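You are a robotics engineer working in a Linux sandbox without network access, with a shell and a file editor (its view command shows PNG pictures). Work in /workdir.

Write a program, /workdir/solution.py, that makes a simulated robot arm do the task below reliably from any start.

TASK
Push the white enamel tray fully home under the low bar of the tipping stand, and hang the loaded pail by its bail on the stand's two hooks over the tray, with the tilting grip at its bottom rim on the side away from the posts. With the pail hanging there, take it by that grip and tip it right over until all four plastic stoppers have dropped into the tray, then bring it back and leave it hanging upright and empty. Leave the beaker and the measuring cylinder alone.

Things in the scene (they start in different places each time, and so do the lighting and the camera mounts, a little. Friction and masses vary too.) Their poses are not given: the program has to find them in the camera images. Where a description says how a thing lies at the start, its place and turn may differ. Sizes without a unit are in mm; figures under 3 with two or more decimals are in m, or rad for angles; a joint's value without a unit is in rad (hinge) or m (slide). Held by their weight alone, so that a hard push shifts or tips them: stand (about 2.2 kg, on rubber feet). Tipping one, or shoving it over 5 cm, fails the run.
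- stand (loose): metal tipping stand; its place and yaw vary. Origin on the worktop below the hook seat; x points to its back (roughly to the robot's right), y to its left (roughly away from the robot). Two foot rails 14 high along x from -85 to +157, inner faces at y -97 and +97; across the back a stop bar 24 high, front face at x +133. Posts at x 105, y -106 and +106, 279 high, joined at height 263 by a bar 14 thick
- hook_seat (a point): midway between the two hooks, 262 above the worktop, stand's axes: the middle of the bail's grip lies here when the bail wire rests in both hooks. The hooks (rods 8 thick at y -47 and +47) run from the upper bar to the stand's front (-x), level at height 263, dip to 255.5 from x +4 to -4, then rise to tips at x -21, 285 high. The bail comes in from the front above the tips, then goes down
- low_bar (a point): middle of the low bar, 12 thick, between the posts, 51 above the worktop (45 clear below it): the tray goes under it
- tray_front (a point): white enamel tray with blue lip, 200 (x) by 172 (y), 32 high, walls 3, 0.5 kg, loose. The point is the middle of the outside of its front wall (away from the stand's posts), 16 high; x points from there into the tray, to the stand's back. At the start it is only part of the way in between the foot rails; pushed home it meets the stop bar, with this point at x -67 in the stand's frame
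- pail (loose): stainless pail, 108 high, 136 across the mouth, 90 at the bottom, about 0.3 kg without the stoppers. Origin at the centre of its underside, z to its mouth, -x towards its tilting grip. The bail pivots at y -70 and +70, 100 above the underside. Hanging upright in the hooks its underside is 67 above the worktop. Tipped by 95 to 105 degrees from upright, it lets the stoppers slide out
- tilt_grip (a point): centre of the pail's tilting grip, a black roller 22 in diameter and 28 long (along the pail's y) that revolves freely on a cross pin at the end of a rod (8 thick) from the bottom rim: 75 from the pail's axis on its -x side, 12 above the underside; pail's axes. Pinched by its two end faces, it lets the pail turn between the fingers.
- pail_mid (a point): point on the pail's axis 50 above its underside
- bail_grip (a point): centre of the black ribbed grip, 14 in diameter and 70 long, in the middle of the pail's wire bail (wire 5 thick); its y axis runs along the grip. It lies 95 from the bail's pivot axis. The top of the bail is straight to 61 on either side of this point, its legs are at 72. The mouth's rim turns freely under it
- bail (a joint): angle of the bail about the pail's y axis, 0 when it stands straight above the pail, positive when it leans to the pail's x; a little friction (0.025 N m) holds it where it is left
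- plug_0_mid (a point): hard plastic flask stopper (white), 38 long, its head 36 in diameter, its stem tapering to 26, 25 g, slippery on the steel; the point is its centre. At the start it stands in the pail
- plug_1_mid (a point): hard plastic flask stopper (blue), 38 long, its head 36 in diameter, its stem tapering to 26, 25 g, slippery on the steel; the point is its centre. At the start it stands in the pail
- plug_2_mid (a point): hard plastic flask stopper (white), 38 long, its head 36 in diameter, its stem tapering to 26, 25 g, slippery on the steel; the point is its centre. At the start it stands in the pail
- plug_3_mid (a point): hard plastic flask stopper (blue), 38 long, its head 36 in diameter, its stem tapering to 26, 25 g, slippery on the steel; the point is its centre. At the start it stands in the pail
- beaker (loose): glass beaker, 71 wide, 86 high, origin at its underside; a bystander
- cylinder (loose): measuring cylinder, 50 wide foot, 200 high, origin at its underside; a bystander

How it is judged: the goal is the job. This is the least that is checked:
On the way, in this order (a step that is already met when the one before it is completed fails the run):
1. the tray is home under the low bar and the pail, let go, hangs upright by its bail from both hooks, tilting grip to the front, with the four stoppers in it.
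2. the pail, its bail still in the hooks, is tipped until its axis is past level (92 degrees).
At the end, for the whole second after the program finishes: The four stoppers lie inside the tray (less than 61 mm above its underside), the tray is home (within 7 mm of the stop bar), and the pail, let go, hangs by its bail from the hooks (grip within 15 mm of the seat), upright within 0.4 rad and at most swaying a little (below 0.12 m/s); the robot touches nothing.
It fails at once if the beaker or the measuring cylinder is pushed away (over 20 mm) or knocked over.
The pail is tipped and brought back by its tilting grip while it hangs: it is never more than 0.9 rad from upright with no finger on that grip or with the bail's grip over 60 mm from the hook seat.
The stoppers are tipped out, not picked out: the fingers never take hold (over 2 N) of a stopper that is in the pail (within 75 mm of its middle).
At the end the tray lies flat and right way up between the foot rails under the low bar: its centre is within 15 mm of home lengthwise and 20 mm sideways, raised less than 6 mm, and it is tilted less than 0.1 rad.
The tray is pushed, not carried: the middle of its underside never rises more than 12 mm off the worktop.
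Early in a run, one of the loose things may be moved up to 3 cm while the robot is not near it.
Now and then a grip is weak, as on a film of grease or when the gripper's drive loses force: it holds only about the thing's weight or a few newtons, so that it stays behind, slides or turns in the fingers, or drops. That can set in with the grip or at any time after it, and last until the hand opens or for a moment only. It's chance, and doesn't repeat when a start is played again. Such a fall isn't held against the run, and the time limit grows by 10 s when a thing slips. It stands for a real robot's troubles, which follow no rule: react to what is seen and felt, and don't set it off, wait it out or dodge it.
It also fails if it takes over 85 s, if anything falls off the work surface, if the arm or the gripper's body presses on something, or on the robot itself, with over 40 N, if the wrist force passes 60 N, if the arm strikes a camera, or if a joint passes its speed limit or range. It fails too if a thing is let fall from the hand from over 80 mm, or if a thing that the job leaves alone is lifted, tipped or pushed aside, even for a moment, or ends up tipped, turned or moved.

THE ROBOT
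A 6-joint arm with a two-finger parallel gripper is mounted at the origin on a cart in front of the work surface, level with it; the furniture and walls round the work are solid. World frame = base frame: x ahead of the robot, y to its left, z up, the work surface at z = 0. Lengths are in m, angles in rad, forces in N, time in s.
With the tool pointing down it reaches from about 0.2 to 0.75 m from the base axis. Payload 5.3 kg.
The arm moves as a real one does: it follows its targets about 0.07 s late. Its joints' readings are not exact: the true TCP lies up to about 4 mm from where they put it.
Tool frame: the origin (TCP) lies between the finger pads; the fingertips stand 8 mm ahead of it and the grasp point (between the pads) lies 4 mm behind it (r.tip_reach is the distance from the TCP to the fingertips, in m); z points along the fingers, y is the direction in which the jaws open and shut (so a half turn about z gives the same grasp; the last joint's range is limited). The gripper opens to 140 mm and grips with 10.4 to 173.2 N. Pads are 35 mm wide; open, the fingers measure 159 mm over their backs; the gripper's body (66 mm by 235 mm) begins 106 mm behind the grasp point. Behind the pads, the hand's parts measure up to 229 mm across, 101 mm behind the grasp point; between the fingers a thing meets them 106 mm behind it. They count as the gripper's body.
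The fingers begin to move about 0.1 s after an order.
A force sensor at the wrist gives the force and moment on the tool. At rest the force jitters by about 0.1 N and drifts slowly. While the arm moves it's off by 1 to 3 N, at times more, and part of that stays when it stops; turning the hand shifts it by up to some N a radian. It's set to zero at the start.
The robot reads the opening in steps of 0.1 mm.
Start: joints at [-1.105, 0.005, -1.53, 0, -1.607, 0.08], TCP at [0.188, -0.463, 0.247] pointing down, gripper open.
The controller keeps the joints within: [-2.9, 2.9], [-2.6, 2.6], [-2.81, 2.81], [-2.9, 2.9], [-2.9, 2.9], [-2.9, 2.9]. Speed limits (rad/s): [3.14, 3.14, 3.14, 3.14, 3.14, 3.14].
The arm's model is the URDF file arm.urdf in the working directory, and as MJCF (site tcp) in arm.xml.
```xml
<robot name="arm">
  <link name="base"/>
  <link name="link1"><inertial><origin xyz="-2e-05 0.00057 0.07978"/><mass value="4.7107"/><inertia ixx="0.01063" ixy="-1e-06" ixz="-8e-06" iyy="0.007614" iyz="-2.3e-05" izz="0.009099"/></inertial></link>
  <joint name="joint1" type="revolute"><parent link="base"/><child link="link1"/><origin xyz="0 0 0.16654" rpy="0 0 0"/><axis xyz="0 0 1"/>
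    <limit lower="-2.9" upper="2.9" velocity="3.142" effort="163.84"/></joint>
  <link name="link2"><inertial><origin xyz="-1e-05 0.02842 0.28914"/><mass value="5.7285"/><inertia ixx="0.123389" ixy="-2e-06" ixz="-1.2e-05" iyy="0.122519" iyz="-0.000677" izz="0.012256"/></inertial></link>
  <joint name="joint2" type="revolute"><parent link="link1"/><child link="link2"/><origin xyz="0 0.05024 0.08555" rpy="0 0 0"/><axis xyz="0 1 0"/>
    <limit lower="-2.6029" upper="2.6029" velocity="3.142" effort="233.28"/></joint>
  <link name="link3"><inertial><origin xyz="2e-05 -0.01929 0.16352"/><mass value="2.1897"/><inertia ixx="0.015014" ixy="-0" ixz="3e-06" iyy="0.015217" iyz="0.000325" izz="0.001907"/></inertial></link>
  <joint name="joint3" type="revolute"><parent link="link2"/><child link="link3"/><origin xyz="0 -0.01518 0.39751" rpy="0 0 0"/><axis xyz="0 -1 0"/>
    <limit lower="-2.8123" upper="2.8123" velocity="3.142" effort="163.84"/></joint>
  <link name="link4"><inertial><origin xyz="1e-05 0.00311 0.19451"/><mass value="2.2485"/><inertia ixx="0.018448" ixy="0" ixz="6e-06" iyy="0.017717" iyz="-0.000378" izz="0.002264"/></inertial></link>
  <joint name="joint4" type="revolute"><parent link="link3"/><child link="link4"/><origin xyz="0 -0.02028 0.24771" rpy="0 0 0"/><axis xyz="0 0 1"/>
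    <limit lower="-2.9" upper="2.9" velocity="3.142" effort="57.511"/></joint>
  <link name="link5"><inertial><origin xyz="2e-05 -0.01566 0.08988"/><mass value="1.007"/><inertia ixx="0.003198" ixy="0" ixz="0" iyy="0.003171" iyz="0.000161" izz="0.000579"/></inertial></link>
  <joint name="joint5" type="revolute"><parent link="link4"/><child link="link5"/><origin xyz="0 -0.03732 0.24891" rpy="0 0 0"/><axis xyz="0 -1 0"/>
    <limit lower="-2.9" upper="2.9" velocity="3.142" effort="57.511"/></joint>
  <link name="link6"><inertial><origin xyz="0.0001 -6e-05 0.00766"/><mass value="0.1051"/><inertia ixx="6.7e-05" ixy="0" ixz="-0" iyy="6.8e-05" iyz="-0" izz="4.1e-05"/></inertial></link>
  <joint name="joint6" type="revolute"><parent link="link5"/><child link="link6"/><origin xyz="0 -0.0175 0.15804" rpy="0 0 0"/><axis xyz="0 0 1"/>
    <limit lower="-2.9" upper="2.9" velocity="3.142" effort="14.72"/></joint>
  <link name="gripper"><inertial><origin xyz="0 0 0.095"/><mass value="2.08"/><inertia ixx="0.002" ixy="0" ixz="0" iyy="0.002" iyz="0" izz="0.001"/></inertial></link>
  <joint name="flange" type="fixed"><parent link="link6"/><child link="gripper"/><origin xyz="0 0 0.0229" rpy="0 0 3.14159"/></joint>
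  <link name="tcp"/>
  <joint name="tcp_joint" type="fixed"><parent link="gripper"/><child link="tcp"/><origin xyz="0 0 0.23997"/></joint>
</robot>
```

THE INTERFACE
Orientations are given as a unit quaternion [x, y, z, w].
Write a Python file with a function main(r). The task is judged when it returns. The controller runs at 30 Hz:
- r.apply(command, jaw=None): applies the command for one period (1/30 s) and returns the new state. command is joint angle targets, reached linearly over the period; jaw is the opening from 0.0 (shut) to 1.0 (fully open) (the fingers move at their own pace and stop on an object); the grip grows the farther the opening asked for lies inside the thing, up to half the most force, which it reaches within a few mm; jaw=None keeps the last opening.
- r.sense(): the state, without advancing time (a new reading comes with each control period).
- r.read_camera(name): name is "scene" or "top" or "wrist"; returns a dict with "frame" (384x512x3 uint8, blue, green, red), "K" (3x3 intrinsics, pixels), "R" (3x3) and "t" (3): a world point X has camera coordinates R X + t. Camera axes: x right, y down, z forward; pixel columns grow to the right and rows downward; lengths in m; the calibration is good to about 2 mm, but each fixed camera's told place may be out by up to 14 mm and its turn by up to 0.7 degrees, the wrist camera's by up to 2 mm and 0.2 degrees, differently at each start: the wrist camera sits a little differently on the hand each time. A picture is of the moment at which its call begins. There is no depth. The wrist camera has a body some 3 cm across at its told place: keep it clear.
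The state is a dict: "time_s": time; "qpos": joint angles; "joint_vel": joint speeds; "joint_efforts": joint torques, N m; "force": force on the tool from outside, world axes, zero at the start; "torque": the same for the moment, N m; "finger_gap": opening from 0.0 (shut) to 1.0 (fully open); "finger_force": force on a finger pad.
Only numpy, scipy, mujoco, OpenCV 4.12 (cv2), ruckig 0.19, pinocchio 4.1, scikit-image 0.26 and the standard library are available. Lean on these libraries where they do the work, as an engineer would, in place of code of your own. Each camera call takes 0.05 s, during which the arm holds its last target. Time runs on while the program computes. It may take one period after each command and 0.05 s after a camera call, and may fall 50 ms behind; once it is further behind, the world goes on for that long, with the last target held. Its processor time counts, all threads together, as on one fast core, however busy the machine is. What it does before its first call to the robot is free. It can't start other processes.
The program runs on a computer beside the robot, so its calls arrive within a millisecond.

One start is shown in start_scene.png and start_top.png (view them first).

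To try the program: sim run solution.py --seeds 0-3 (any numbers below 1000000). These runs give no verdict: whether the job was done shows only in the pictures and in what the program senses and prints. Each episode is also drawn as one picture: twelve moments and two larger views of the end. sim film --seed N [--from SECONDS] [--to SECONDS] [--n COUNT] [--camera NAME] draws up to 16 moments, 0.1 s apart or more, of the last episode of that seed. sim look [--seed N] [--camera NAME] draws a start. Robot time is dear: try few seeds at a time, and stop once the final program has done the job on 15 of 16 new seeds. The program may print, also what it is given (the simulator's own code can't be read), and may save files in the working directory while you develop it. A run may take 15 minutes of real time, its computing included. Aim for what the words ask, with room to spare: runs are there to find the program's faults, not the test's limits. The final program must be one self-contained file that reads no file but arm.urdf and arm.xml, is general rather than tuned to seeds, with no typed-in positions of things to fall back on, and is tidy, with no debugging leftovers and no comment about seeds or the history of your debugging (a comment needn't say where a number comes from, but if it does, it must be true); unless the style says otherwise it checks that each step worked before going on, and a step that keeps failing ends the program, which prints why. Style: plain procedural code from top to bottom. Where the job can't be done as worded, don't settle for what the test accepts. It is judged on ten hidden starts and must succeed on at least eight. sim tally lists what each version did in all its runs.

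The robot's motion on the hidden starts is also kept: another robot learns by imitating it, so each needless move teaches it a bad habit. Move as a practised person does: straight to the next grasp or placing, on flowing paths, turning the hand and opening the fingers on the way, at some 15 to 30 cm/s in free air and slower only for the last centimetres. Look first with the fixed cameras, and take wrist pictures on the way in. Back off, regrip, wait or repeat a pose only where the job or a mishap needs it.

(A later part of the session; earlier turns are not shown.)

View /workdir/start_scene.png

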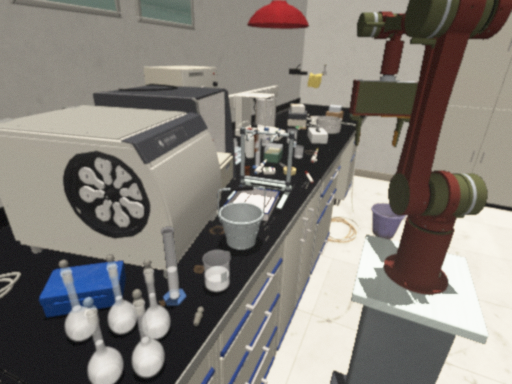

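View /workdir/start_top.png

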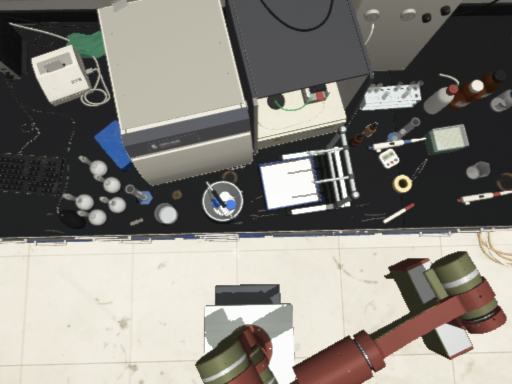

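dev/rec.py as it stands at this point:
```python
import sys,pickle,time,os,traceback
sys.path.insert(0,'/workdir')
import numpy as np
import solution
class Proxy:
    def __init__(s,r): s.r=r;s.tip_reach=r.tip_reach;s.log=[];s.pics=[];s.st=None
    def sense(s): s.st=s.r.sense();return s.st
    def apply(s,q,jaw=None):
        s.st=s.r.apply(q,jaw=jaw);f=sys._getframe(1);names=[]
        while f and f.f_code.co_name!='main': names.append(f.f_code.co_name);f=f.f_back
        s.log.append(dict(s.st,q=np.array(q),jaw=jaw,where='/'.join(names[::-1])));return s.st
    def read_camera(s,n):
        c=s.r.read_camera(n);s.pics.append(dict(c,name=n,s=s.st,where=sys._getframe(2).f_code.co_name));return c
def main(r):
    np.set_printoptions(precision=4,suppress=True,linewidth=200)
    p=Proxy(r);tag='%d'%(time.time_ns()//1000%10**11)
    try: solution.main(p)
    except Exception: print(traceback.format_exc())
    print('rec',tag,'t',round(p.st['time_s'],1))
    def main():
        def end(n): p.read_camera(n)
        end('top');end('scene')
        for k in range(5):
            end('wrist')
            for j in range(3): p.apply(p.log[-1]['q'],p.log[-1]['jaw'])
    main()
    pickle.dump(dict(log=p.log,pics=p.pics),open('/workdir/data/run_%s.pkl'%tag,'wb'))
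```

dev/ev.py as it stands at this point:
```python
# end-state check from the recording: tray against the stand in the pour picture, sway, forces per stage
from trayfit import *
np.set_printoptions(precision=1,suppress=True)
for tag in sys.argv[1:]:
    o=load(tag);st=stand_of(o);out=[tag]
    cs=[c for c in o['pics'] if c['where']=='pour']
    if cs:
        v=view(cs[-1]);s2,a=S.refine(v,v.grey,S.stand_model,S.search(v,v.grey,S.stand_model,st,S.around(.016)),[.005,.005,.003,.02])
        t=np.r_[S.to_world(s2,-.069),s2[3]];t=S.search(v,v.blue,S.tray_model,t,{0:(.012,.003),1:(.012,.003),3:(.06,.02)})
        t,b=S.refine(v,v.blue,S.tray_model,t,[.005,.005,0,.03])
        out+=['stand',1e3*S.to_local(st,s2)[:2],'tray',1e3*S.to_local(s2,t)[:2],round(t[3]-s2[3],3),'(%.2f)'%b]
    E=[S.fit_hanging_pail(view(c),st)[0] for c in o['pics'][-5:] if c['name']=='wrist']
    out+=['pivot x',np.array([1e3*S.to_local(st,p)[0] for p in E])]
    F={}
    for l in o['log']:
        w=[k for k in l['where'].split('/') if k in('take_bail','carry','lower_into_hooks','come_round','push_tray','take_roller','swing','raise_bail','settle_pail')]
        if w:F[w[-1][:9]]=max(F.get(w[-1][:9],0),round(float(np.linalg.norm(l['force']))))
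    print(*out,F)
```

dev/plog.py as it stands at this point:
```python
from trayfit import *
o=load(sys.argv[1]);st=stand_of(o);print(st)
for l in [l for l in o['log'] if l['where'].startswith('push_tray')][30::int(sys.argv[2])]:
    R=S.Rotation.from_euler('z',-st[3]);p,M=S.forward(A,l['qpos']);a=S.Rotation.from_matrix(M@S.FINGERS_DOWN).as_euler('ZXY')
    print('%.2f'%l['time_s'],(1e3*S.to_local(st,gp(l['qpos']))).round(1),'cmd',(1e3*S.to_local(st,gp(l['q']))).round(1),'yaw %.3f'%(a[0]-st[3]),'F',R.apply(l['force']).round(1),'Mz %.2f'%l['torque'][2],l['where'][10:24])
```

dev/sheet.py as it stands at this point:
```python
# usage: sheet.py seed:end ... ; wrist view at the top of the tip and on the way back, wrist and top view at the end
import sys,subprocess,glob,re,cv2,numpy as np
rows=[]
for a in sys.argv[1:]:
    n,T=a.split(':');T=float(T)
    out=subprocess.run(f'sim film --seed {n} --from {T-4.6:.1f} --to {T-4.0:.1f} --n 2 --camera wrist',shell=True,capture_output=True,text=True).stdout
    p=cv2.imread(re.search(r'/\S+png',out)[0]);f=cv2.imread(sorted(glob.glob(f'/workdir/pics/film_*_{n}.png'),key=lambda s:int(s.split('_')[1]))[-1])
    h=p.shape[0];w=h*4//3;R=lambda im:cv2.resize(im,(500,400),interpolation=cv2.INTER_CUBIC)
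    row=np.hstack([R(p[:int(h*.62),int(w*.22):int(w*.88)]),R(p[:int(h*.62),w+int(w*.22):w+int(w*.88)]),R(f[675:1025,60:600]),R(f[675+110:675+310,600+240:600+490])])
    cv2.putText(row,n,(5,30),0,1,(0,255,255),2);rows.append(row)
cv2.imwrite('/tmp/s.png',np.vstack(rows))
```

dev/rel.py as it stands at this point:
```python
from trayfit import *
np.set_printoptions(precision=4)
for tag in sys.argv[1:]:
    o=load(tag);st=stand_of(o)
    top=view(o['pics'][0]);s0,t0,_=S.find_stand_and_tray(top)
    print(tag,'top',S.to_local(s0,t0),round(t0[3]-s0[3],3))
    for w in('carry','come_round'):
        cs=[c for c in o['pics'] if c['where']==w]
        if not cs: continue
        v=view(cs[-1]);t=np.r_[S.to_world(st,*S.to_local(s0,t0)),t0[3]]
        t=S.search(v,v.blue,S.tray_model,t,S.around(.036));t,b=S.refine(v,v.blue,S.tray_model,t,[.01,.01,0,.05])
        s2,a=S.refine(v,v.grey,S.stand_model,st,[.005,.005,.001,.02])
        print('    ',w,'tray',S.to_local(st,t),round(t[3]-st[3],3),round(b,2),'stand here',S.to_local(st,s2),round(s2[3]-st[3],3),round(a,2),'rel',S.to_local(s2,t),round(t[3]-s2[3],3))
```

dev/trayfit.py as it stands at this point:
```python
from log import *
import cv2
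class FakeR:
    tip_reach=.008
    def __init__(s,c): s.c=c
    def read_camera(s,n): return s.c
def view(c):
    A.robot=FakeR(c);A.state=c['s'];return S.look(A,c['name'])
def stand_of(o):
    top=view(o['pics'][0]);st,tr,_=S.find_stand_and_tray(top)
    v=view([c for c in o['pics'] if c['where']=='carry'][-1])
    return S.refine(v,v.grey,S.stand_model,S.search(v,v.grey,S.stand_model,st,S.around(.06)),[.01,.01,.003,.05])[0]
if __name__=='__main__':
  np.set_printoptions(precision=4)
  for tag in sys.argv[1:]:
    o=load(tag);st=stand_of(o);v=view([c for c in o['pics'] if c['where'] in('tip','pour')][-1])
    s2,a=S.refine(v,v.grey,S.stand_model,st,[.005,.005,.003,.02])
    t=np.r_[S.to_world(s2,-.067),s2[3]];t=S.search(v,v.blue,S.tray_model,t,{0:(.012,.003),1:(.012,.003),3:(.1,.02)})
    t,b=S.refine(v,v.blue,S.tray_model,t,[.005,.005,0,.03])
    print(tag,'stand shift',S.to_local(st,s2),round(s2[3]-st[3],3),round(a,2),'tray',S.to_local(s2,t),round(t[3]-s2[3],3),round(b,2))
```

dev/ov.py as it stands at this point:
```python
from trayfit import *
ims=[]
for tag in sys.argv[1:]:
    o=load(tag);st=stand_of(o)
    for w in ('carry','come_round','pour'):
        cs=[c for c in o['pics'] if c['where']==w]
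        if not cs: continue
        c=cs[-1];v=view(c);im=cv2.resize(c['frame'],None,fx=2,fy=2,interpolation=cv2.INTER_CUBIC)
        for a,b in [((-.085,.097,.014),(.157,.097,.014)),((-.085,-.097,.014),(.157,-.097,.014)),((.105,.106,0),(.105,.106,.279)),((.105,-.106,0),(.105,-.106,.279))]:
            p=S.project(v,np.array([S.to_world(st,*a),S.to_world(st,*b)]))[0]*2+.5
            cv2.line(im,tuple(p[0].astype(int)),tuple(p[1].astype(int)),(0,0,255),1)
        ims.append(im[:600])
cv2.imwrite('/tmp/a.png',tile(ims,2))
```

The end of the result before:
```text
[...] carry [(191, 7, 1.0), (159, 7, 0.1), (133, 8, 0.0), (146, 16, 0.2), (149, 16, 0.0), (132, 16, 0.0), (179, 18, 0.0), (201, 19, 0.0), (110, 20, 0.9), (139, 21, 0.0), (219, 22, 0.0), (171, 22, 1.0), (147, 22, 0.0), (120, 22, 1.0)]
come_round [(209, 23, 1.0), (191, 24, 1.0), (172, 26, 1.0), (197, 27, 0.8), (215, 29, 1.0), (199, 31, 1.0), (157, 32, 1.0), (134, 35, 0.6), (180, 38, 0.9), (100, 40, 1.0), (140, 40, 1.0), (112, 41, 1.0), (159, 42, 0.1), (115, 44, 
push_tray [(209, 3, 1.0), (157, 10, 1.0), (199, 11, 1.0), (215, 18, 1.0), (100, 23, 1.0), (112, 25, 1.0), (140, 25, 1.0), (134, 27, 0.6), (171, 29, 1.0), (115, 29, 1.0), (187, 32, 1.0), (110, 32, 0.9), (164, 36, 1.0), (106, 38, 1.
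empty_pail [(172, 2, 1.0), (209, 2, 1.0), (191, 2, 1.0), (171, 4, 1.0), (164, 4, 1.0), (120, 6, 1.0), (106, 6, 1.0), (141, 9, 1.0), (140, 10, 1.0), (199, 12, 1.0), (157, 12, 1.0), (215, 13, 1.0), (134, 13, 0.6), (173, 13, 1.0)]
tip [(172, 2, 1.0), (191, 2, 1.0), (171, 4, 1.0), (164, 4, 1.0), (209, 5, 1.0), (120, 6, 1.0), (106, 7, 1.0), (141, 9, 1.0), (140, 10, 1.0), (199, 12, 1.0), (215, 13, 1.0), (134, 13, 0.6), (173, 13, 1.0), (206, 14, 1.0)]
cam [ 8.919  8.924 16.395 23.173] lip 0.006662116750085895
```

```bash
cd /workdir && for n in 115 140 1015; do sim run dev/rec.py --seeds $n > /tmp/r$n.txt 2>&1 & done; wait; cat /tmp/r115.txt /tmp/r140.txt /tmp/r1015.txt | grep -v -e drawn -e '1 run'; tags=$(cat /tmp/r115.txt /tmp/r140.txt /tmp/r1015.txt | grep -oP 'rec \K\d+'); cd dev; python3 ev.py $tags; python3 plog.py $(echo $tags | cut -d' ' -f1) 4 | tail -22; python3 dev_none 2>/dev/null; cd ..; python3 dev/sheet.py $(cat /tmp/r115.txt /tmp/r140.txt /tmp/r1015.txt | grep -oP '^seed \d+: ran \([\d.]+' | sed -E 's/seed ([0-9]+): ran \(/\1:/' | awk -F: '{print $1":"$2-0.8}')
```

View /tmp/s.png

```text
seed 115: ran (28.45 s, 0.2 s of it while the program computed)
  peaks (forces smoothed over 0.04 s; joint_speed as a share of its limit): {'wrist_N': 30.08, 'joint_speed': 0.77}
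  printed:
    A machine is in the hand's way; sliding the stand back a little.
    Done: the tray is home and the pail hangs empty.
    rec 29552923043 t 26.3
seed 140: ran (27.59 s, 0.24 s of it while the program computed)
  peaks (forces smoothed over 0.04 s; joint_speed as a share of its limit): {'wrist_N': 24.23, 'joint_speed': 0.78}
  printed:
    A machine is in the hand's way; sliding the stand back a little.
    Done: the tray is home and the pail hangs empty.
    rec 29552777854 t 25.4
seed 1015: ran (20.1 s, 0.17 s of it while the program computed)
  peaks (forces smoothed over 0.04 s; joint_speed as a share of its limit): {'wrist_N': 39.39, 'joint_speed': 0.77}
  printed:
    The tray has not met the stop bar; pushing again on the side that drags.
    The tray has not met the stop bar; pushing again on the side that drags.
    The tray has not met the stop bar; pushing again on the side that drags.
    The tray has not met the stop bar; pushing again on the side that drags.
    Stopped: the tray does not go home
    rec 29552495075 t 17.9
29552923043 pivot x [-4.6 29.3 21.2  6.3  8.2] {'take_bail': 3, 'carry': 8, 'lower_int': 7, 'come_roun': 4, 'push_tray': 31, 'take_roll': 4, 'swing': 4}
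29552777854 pivot x [21.7 21.3 21.9 21.5 22. ] {'take_bail': 3, 'carry': 8, 'lower_int': 5, 'come_roun': 5, 'push_tray': 25, 'take_roll': 3, 'swing': 3}
29552495075 pivot x [-0.3  0.3  0.1 -0.4 -0.4] {'take_bail': 4, 'carry': 8, 'lower_int': 6, 'come_roun': 5, 'push_tray': 40}
13.72 [-163.2    3.2   31.4] cmd [-160.1    0.8   26.8] yaw 0.008 F [-1.8 -0.6 -1.8] Mz 0.06 feel_for/run/s
13.85 [-155.4    0.1   27. ] cmd [-149.4    1.    26.8] yaw 0.015 F [-1.3 -1.9 -2.1] Mz -0.02 feel_for/run/s
13.98 [-143.7    1.8   26.3] cmd [-134.8    1.3   26.8] yaw 0.013 F [-3.5 -0.1 -2. ] Mz 0.31 feel_for/run/s
14.12 [-128.8    2.1   26.2] cmd [-120.1    1.6   26.8] yaw 0.011 F [-2.7  0.2 -1. ] Mz 0.27 feel_for/run/s
14.25 [-114.     2.5   26.3] cmd [-105.4    1.9   26.8] yaw 0.009 F [-3.5 -0.  -1.6] Mz 0.30 feel_for/run/s
14.38 [-99.3   2.8  26.4] cmd [-91.5   2.1  26.8] yaw 0.008 F [-2.9 -0.4 -1.2] Mz 0.26 feel_for/run/s
14.52 [-88.5   3.   26.4] cmd [-85.1   2.3  26.8] yaw 0.005 F [-3.2  0.6 -0.3] Mz 0.25 feel_for/run/s
14.65 [-85.5   2.7  26.6] cmd [-84.5   2.3  26.8] yaw 0.003 F [-3.8  0.4 -0.9] Mz 0.33 feel_for/run/s
14.78 [-84.4   2.4  26.7] cmd [-83.2   2.3  26.8] yaw 0.002 F [-3.9  0.2 -1.2] Mz 0.33 feel_for/run/s
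14.92 [-82.6   2.2  26.7] cmd [-81.5   2.3  26.8] yaw 0.000 F [-3.9  0.4 -1.2] Mz 0.34 feel_for/run/s
15.05 [-82.1   2.4  26.7] cmd [-81.    2.3  26.8] yaw -0.000 F [-9.9  2.2 -1.1] Mz 1.12 run/step
15.18 [-82.    2.5  26.7] cmd [-80.5   2.3  26.8] yaw 0.000 F [-10.8   2.4  -1.1] Mz 1.19 run/step
15.32 [-81.6   2.7  26.7] cmd [-78.4   2.3  26.8] yaw 0.000 F [-19.7   6.6  -1.3] Mz 2.46 run/step
15.45 [-79.7   2.5  26.7] cmd [-74.8   2.3  26.8] yaw 0.000 F [-22.7   6.4  -0.4] Mz 2.76 run/step
15.58 [-76.5   2.4  26.6] cmd [-70.8   2.3  26.8] yaw 0.000 F [-29.7   0.9   6.4] Mz 2.77 run/step
15.72 [-72.7   2.4  26.6] cmd [-66.8   2.2  26.8] yaw 0.000 F [-29.3   0.3   6.5] Mz 2.72 run/step
15.85 [-68.8   2.3  26.6] cmd [-62.8   2.2  26.8] yaw 0.000 F [-29.2   0.2   7.3] Mz 2.72 run/step
15.98 [-65.    2.3  26.6] cmd [-59.2   2.2  26.8] yaw 0.000 F [-29.7   0.7   7.1] Mz 2.70 run/step
16.12 [-62.1   2.3  26.6] cmd [-57.2   2.2  26.8] yaw 0.000 F [-29.2   0.3   7.1] Mz 2.70 run/step
16.25 [-61.    2.3  26.6] cmd [-56.7   2.2  26.8] yaw 0.000 F [-29.7   0.    7.2] Mz 2.72 run/step
16.38 [-60.9   2.3  26.6] cmd [-58.3   2.2  26.8] yaw 0.000 F [-29.9   0.4   7.3] Mz 2.71 run/step
16.52 [-62.8   3.5  27. ] cmd [-66.7   2.2  26.8] yaw -0.008 F [-0.6 -0.   0.3] Mz 0.00 run/step
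```

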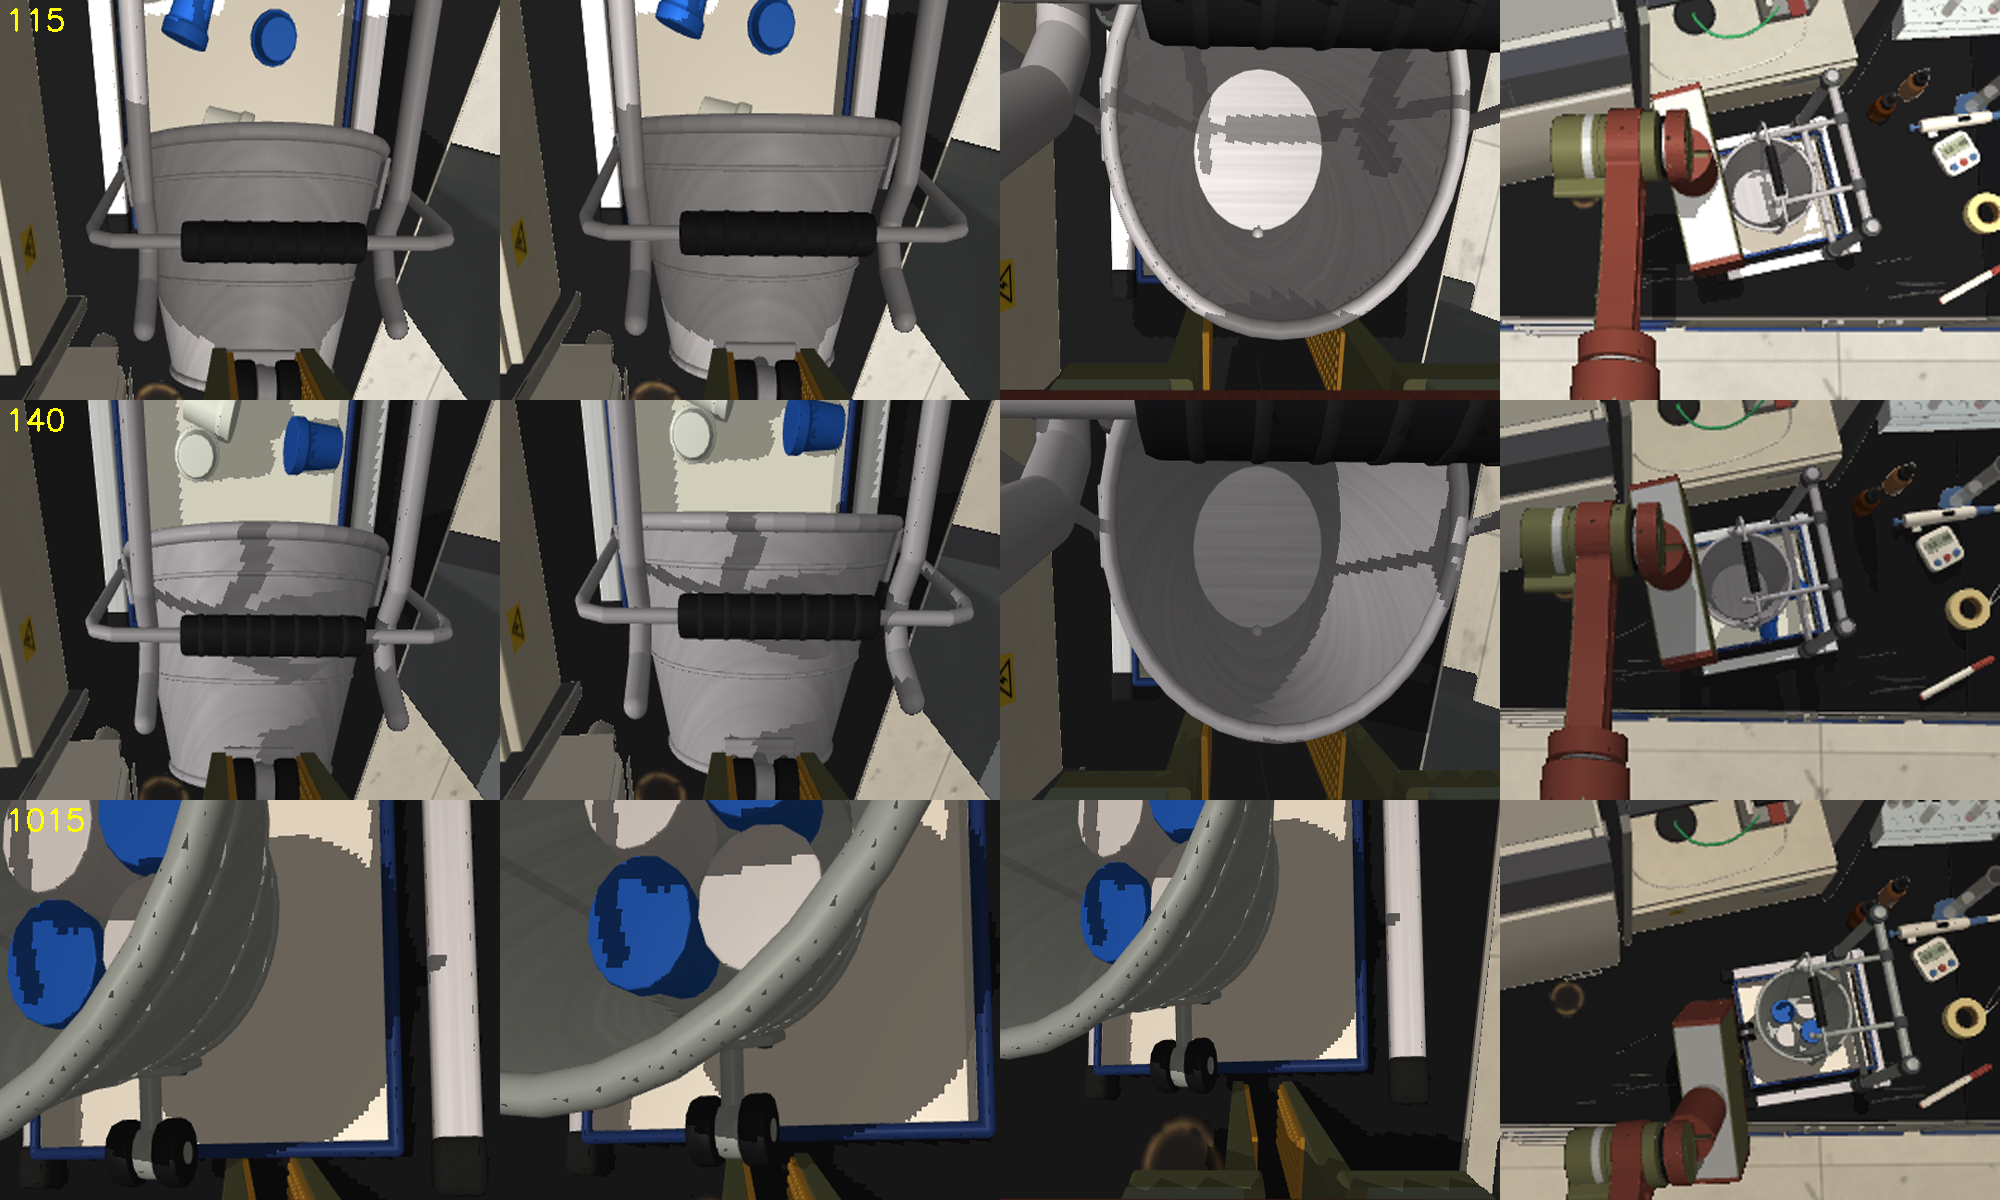

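```bash
cd /workdir/dev; python3 plog.py 29552495075 2 | head -42; python3 rel.py 29552495075; python3 - <<'E'
from trayfit import *
for tag in('29552923043','29552777854'):
    o=load(tag);st=stand_of(o);p=np.r_[S.to_world(st,.024,0,.167),st[3],0,-.06]
    print([round(1e3*S.to_local(st,S.refine(v,v.grey,S.rim_model,S.search(v,v.grey,S.rim_model,p,S.around(.028)),[.01,.01,.003,0,0,0])[0])[0],1) for v in map(view,o['pics'][-5:])])
E
python3 ov.py 29552495075
```

View /tmp/a.png

```text
[ 0.56 -0.29  0.   -1.42]
12.02 [-175.3   -5.1   40. ] cmd [-177.9   -6.3   29.5] yaw 0.021 F [ 1.4 -0.8 -2. ] Mz 0.01 run/step
12.08 [-176.    -5.1   34.2] cmd [-177.8   -6.4   27.4] yaw 0.023 F [ 0.7 -0.3 -0.7] Mz 0.01 feel_for/run/s
12.15 [-176.6   -4.7   31.5] cmd [-176.    -6.3   27.1] yaw 0.026 F [-0.1 -0.3 -0.4] Mz -0.00 feel_for/run/s
12.22 [-175.6   -5.3   29.4] cmd [-171.7   -6.1   27.1] yaw 0.029 F [-1.4  1.   1.3] Mz 0.12 feel_for/run/s
12.28 [-172.    -6.3   27.4] cmd [-165.3   -5.7   27.1] yaw 0.035 F [-8.  -1.6  5.9] Mz 0.72 feel_for/run/s
12.35 [-166.6   -5.6   27. ] cmd [-158.    -5.3   27.1] yaw 0.034 F [-6.9 -1.6  5.7] Mz 0.61 feel_for/run/s
12.42 [-160.1   -4.3   27.1] cmd [-150.7   -5.    27.1] yaw 0.032 F [-4.6 -1.5  3.6] Mz 0.44 feel_for/run/s
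12.48 [-153.2   -3.    27.2] cmd [-143.3   -4.6   27.1] yaw 0.031 F [-4.3 -0.2  1.9] Mz 0.39 feel_for/run/s
12.55 [-145.8   -2.6   27. ] cmd [-136.    -4.2   27.1] yaw 0.029 F [-4.2 -0.3  1.5] Mz 0.38 feel_for/run/s
12.62 [-138.4   -2.3   27. ] cmd [-128.7   -3.8   27.1] yaw 0.026 F [-3.1 -1.5  1.6] Mz 0.38 feel_for/run/s
12.68 [-130.9   -1.9   26.9] cmd [-121.4   -3.4   27.1] yaw 0.024 F [-3.9 -1.   1.3] Mz 0.38 feel_for/run/s
12.75 [-123.5   -1.6   26.9] cmd [-114.    -3.    27.1] yaw 0.022 F [-3.  -1.6  1.8] Mz 0.37 feel_for/run/s
12.82 [-116.1   -1.2   26.9] cmd [-106.7   -2.6   27.1] yaw 0.020 F [-3.3 -0.6  1.1] Mz 0.36 feel_for/run/s
12.88 [-108.7   -0.9   26.9] cmd [-99.4  -2.3  27.1] yaw 0.018 F [-3.3  0.2  1.7] Mz 0.35 feel_for/run/s
12.95 [-101.4   -0.5   26.9] cmd [-92.1  -1.9  27.1] yaw 0.016 F [-3.1  0.1  0.8] Mz 0.35 feel_for/run/s
13.02 [-94.1  -0.1  26.8] cmd [-85.3  -1.5  27.1] yaw 0.014 F [-2.7  0.1  0.8] Mz 0.31 feel_for/run/s
13.08 [-87.4   0.2  26.9] cmd [-80.5  -1.3  27.1] yaw 0.012 F [-2.1 -0.2  0.9] Mz 0.31 feel_for/run/s
13.15 [-84.    1.7  27. ] cmd [-79.   -1.2  27.1] yaw 0.010 F [-16.4   7.1  -1.1] Mz 2.28 feel_for/pause
13.22 [-83.3   2.4  26.9] cmd [-79.   -1.2  27.1] yaw 0.009 F [-19.7   3.9   2.7] Mz 2.24 run/step
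13.28 [-83.3   2.3  26.9] cmd [-80.6  -1.2  27.1] yaw 0.009 F [-20.4   4.8   2.3] Mz 2.39 run/step
13.35 [-83.8   2.2  26.8] cmd [-84.7  -1.2  27.1] yaw 0.007 F [-1.1  2.8  2.9] Mz 0.36 run/step
13.42 [-85.8   1.3  26.2] cmd [-88.9  -1.2  27.1] yaw -0.000 F [ 0.5 -0.1  0.9] Mz -0.01 run/step
13.48 [-88.3   0.9  26.3] cmd [-90.8  -1.2  27.1] yaw -0.001 F [-0.5 -0.   0.2] Mz 0.04 run/step
13.55 [-89.6   0.1  26.2] cmd [-91.   -1.6  27.1] yaw -0.001 F [-0.1 -0.3  0.3] Mz 0.04 run/step
13.62 [-90.   -0.9  26.3] cmd [-91.   -3.1  27.1] yaw -0.001 F [1.  0.  0.3] Mz 0.00 run/step
13.68 [-90.4  -2.6  26.4] cmd [-91.   -6.1  27.1] yaw -0.001 F [0.4 0.3 0.5] Mz 0.02 run/step
13.75 [-91.1  -5.5  26.8] cmd [-91.  -10.5  27.1] yaw 0.001 F [-0.1 -0.1  0.7] Mz 0.02 run/step
13.82 [-91.5  -9.5  27.3] cmd [-91.  -15.4  27.1] yaw 0.006 F [-0.7 -0.   0.6] Mz 0.03 run/step
13.88 [-91.3 -14.4  27.7] cmd [-90.9 -20.2  27.1] yaw 0.009 F [ 0.4 -0.5  0.9] Mz -0.01 run/step
13.95 [-91.5 -19.4  27.7] cmd [-90.9 -24.1  27.1] yaw 0.007 F [ 0.9 -0.6  0.5] Mz -0.01 run/step
14.02 [-91.6 -23.5  27.5] cmd [-90.9 -26.6  27.1] yaw 0.005 F [-0.1 -0.6  0.3] Mz -0.02 run/step
14.08 [-91.5 -26.   27.5] cmd [-90.9 -27.6  27.1] yaw 0.004 F [ 0.1 -0.5  0.6] Mz -0.03 run/step
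14.15 [-91.3 -27.1  27.5] cmd [-90.7 -27.8  27.1] yaw 0.003 F [-0.2 -0.4  0.5] Mz 0.01 feel_for/run/s
14.22 [-90.6 -27.7  27.4] cmd [-88.8 -27.8  27.1] yaw 0.002 F [-0.4  0.5  0.6] Mz 0.05 feel_for/run/s
14.28 [-88.7 -29.3  27. ] cmd [-85.1 -27.8  27.1] yaw 0.002 F [-0.5  0.9  0.6] Mz 0.05 feel_for/run/s
14.35 [-85.6 -31.8  26.1] cmd [-81.1 -27.8  27.1] yaw 0.000 F [ 0.  -0.5 -0.9] Mz -0.01 feel_for/run/s
14.42 [-83.  -32.3  25.6] cmd [-78.3 -27.8  27.1] yaw -0.001 F [-26.8  -1.9  11.7] Mz 2.27 feel_for/run/s
14.48 [-82.3 -32.   25.5] cmd [-78.3 -27.8  27.1] yaw -0.004 F [-32.4 -10.8  20.6] Mz 2.00 feel_for/pause
14.55 [-82.3 -31.9  25.5] cmd [-78.8 -27.8  27.1] yaw -0.004 F [-32.5 -11.6  20.3] Mz 1.89 run/step
14.62 [-82.4 -31.9  25.5] cmd [-81.8 -27.8  27.1] yaw -0.004 F [-27.5 -11.8  18.9] Mz 1.45 run/step
14.68 [-83.5 -30.9  25.8] cmd [-86.3 -27.8  27.1] yaw -0.009 F [ 1.  -0.4  0.9] Mz -0.05 run/step
29552495075 top [-0.1588 -0.0053  0.    ] 0.009
     carry tray [-0.1575 -0.0053  0.    ] 0.01 0.68 stand here [ 0.     -0.      0.0001] 0.0 0.83 rel [-0.1575 -0.0053 -0.0001] 0.01
     come_round tray [-0.1786 -0.0035  0.    ] 0.01 0.46 stand here [-0.0041  0.0015 -0.0019] -0.001 0.37 rel [-0.1745 -0.0051  0.0019] 0.011
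[np.float64(27.4), np.float64(28.0), np.float64(28.2), np.float64(28.3), np.float64(28.2)]
[np.float64(25.5), np.float64(26.1), np.float64(26.5), np.float64(26.3), np.float64(26.0)]
Exception ignored on flushing sys.stdout:
BrokenPipeError: [Errno 32] Broken pipe
```

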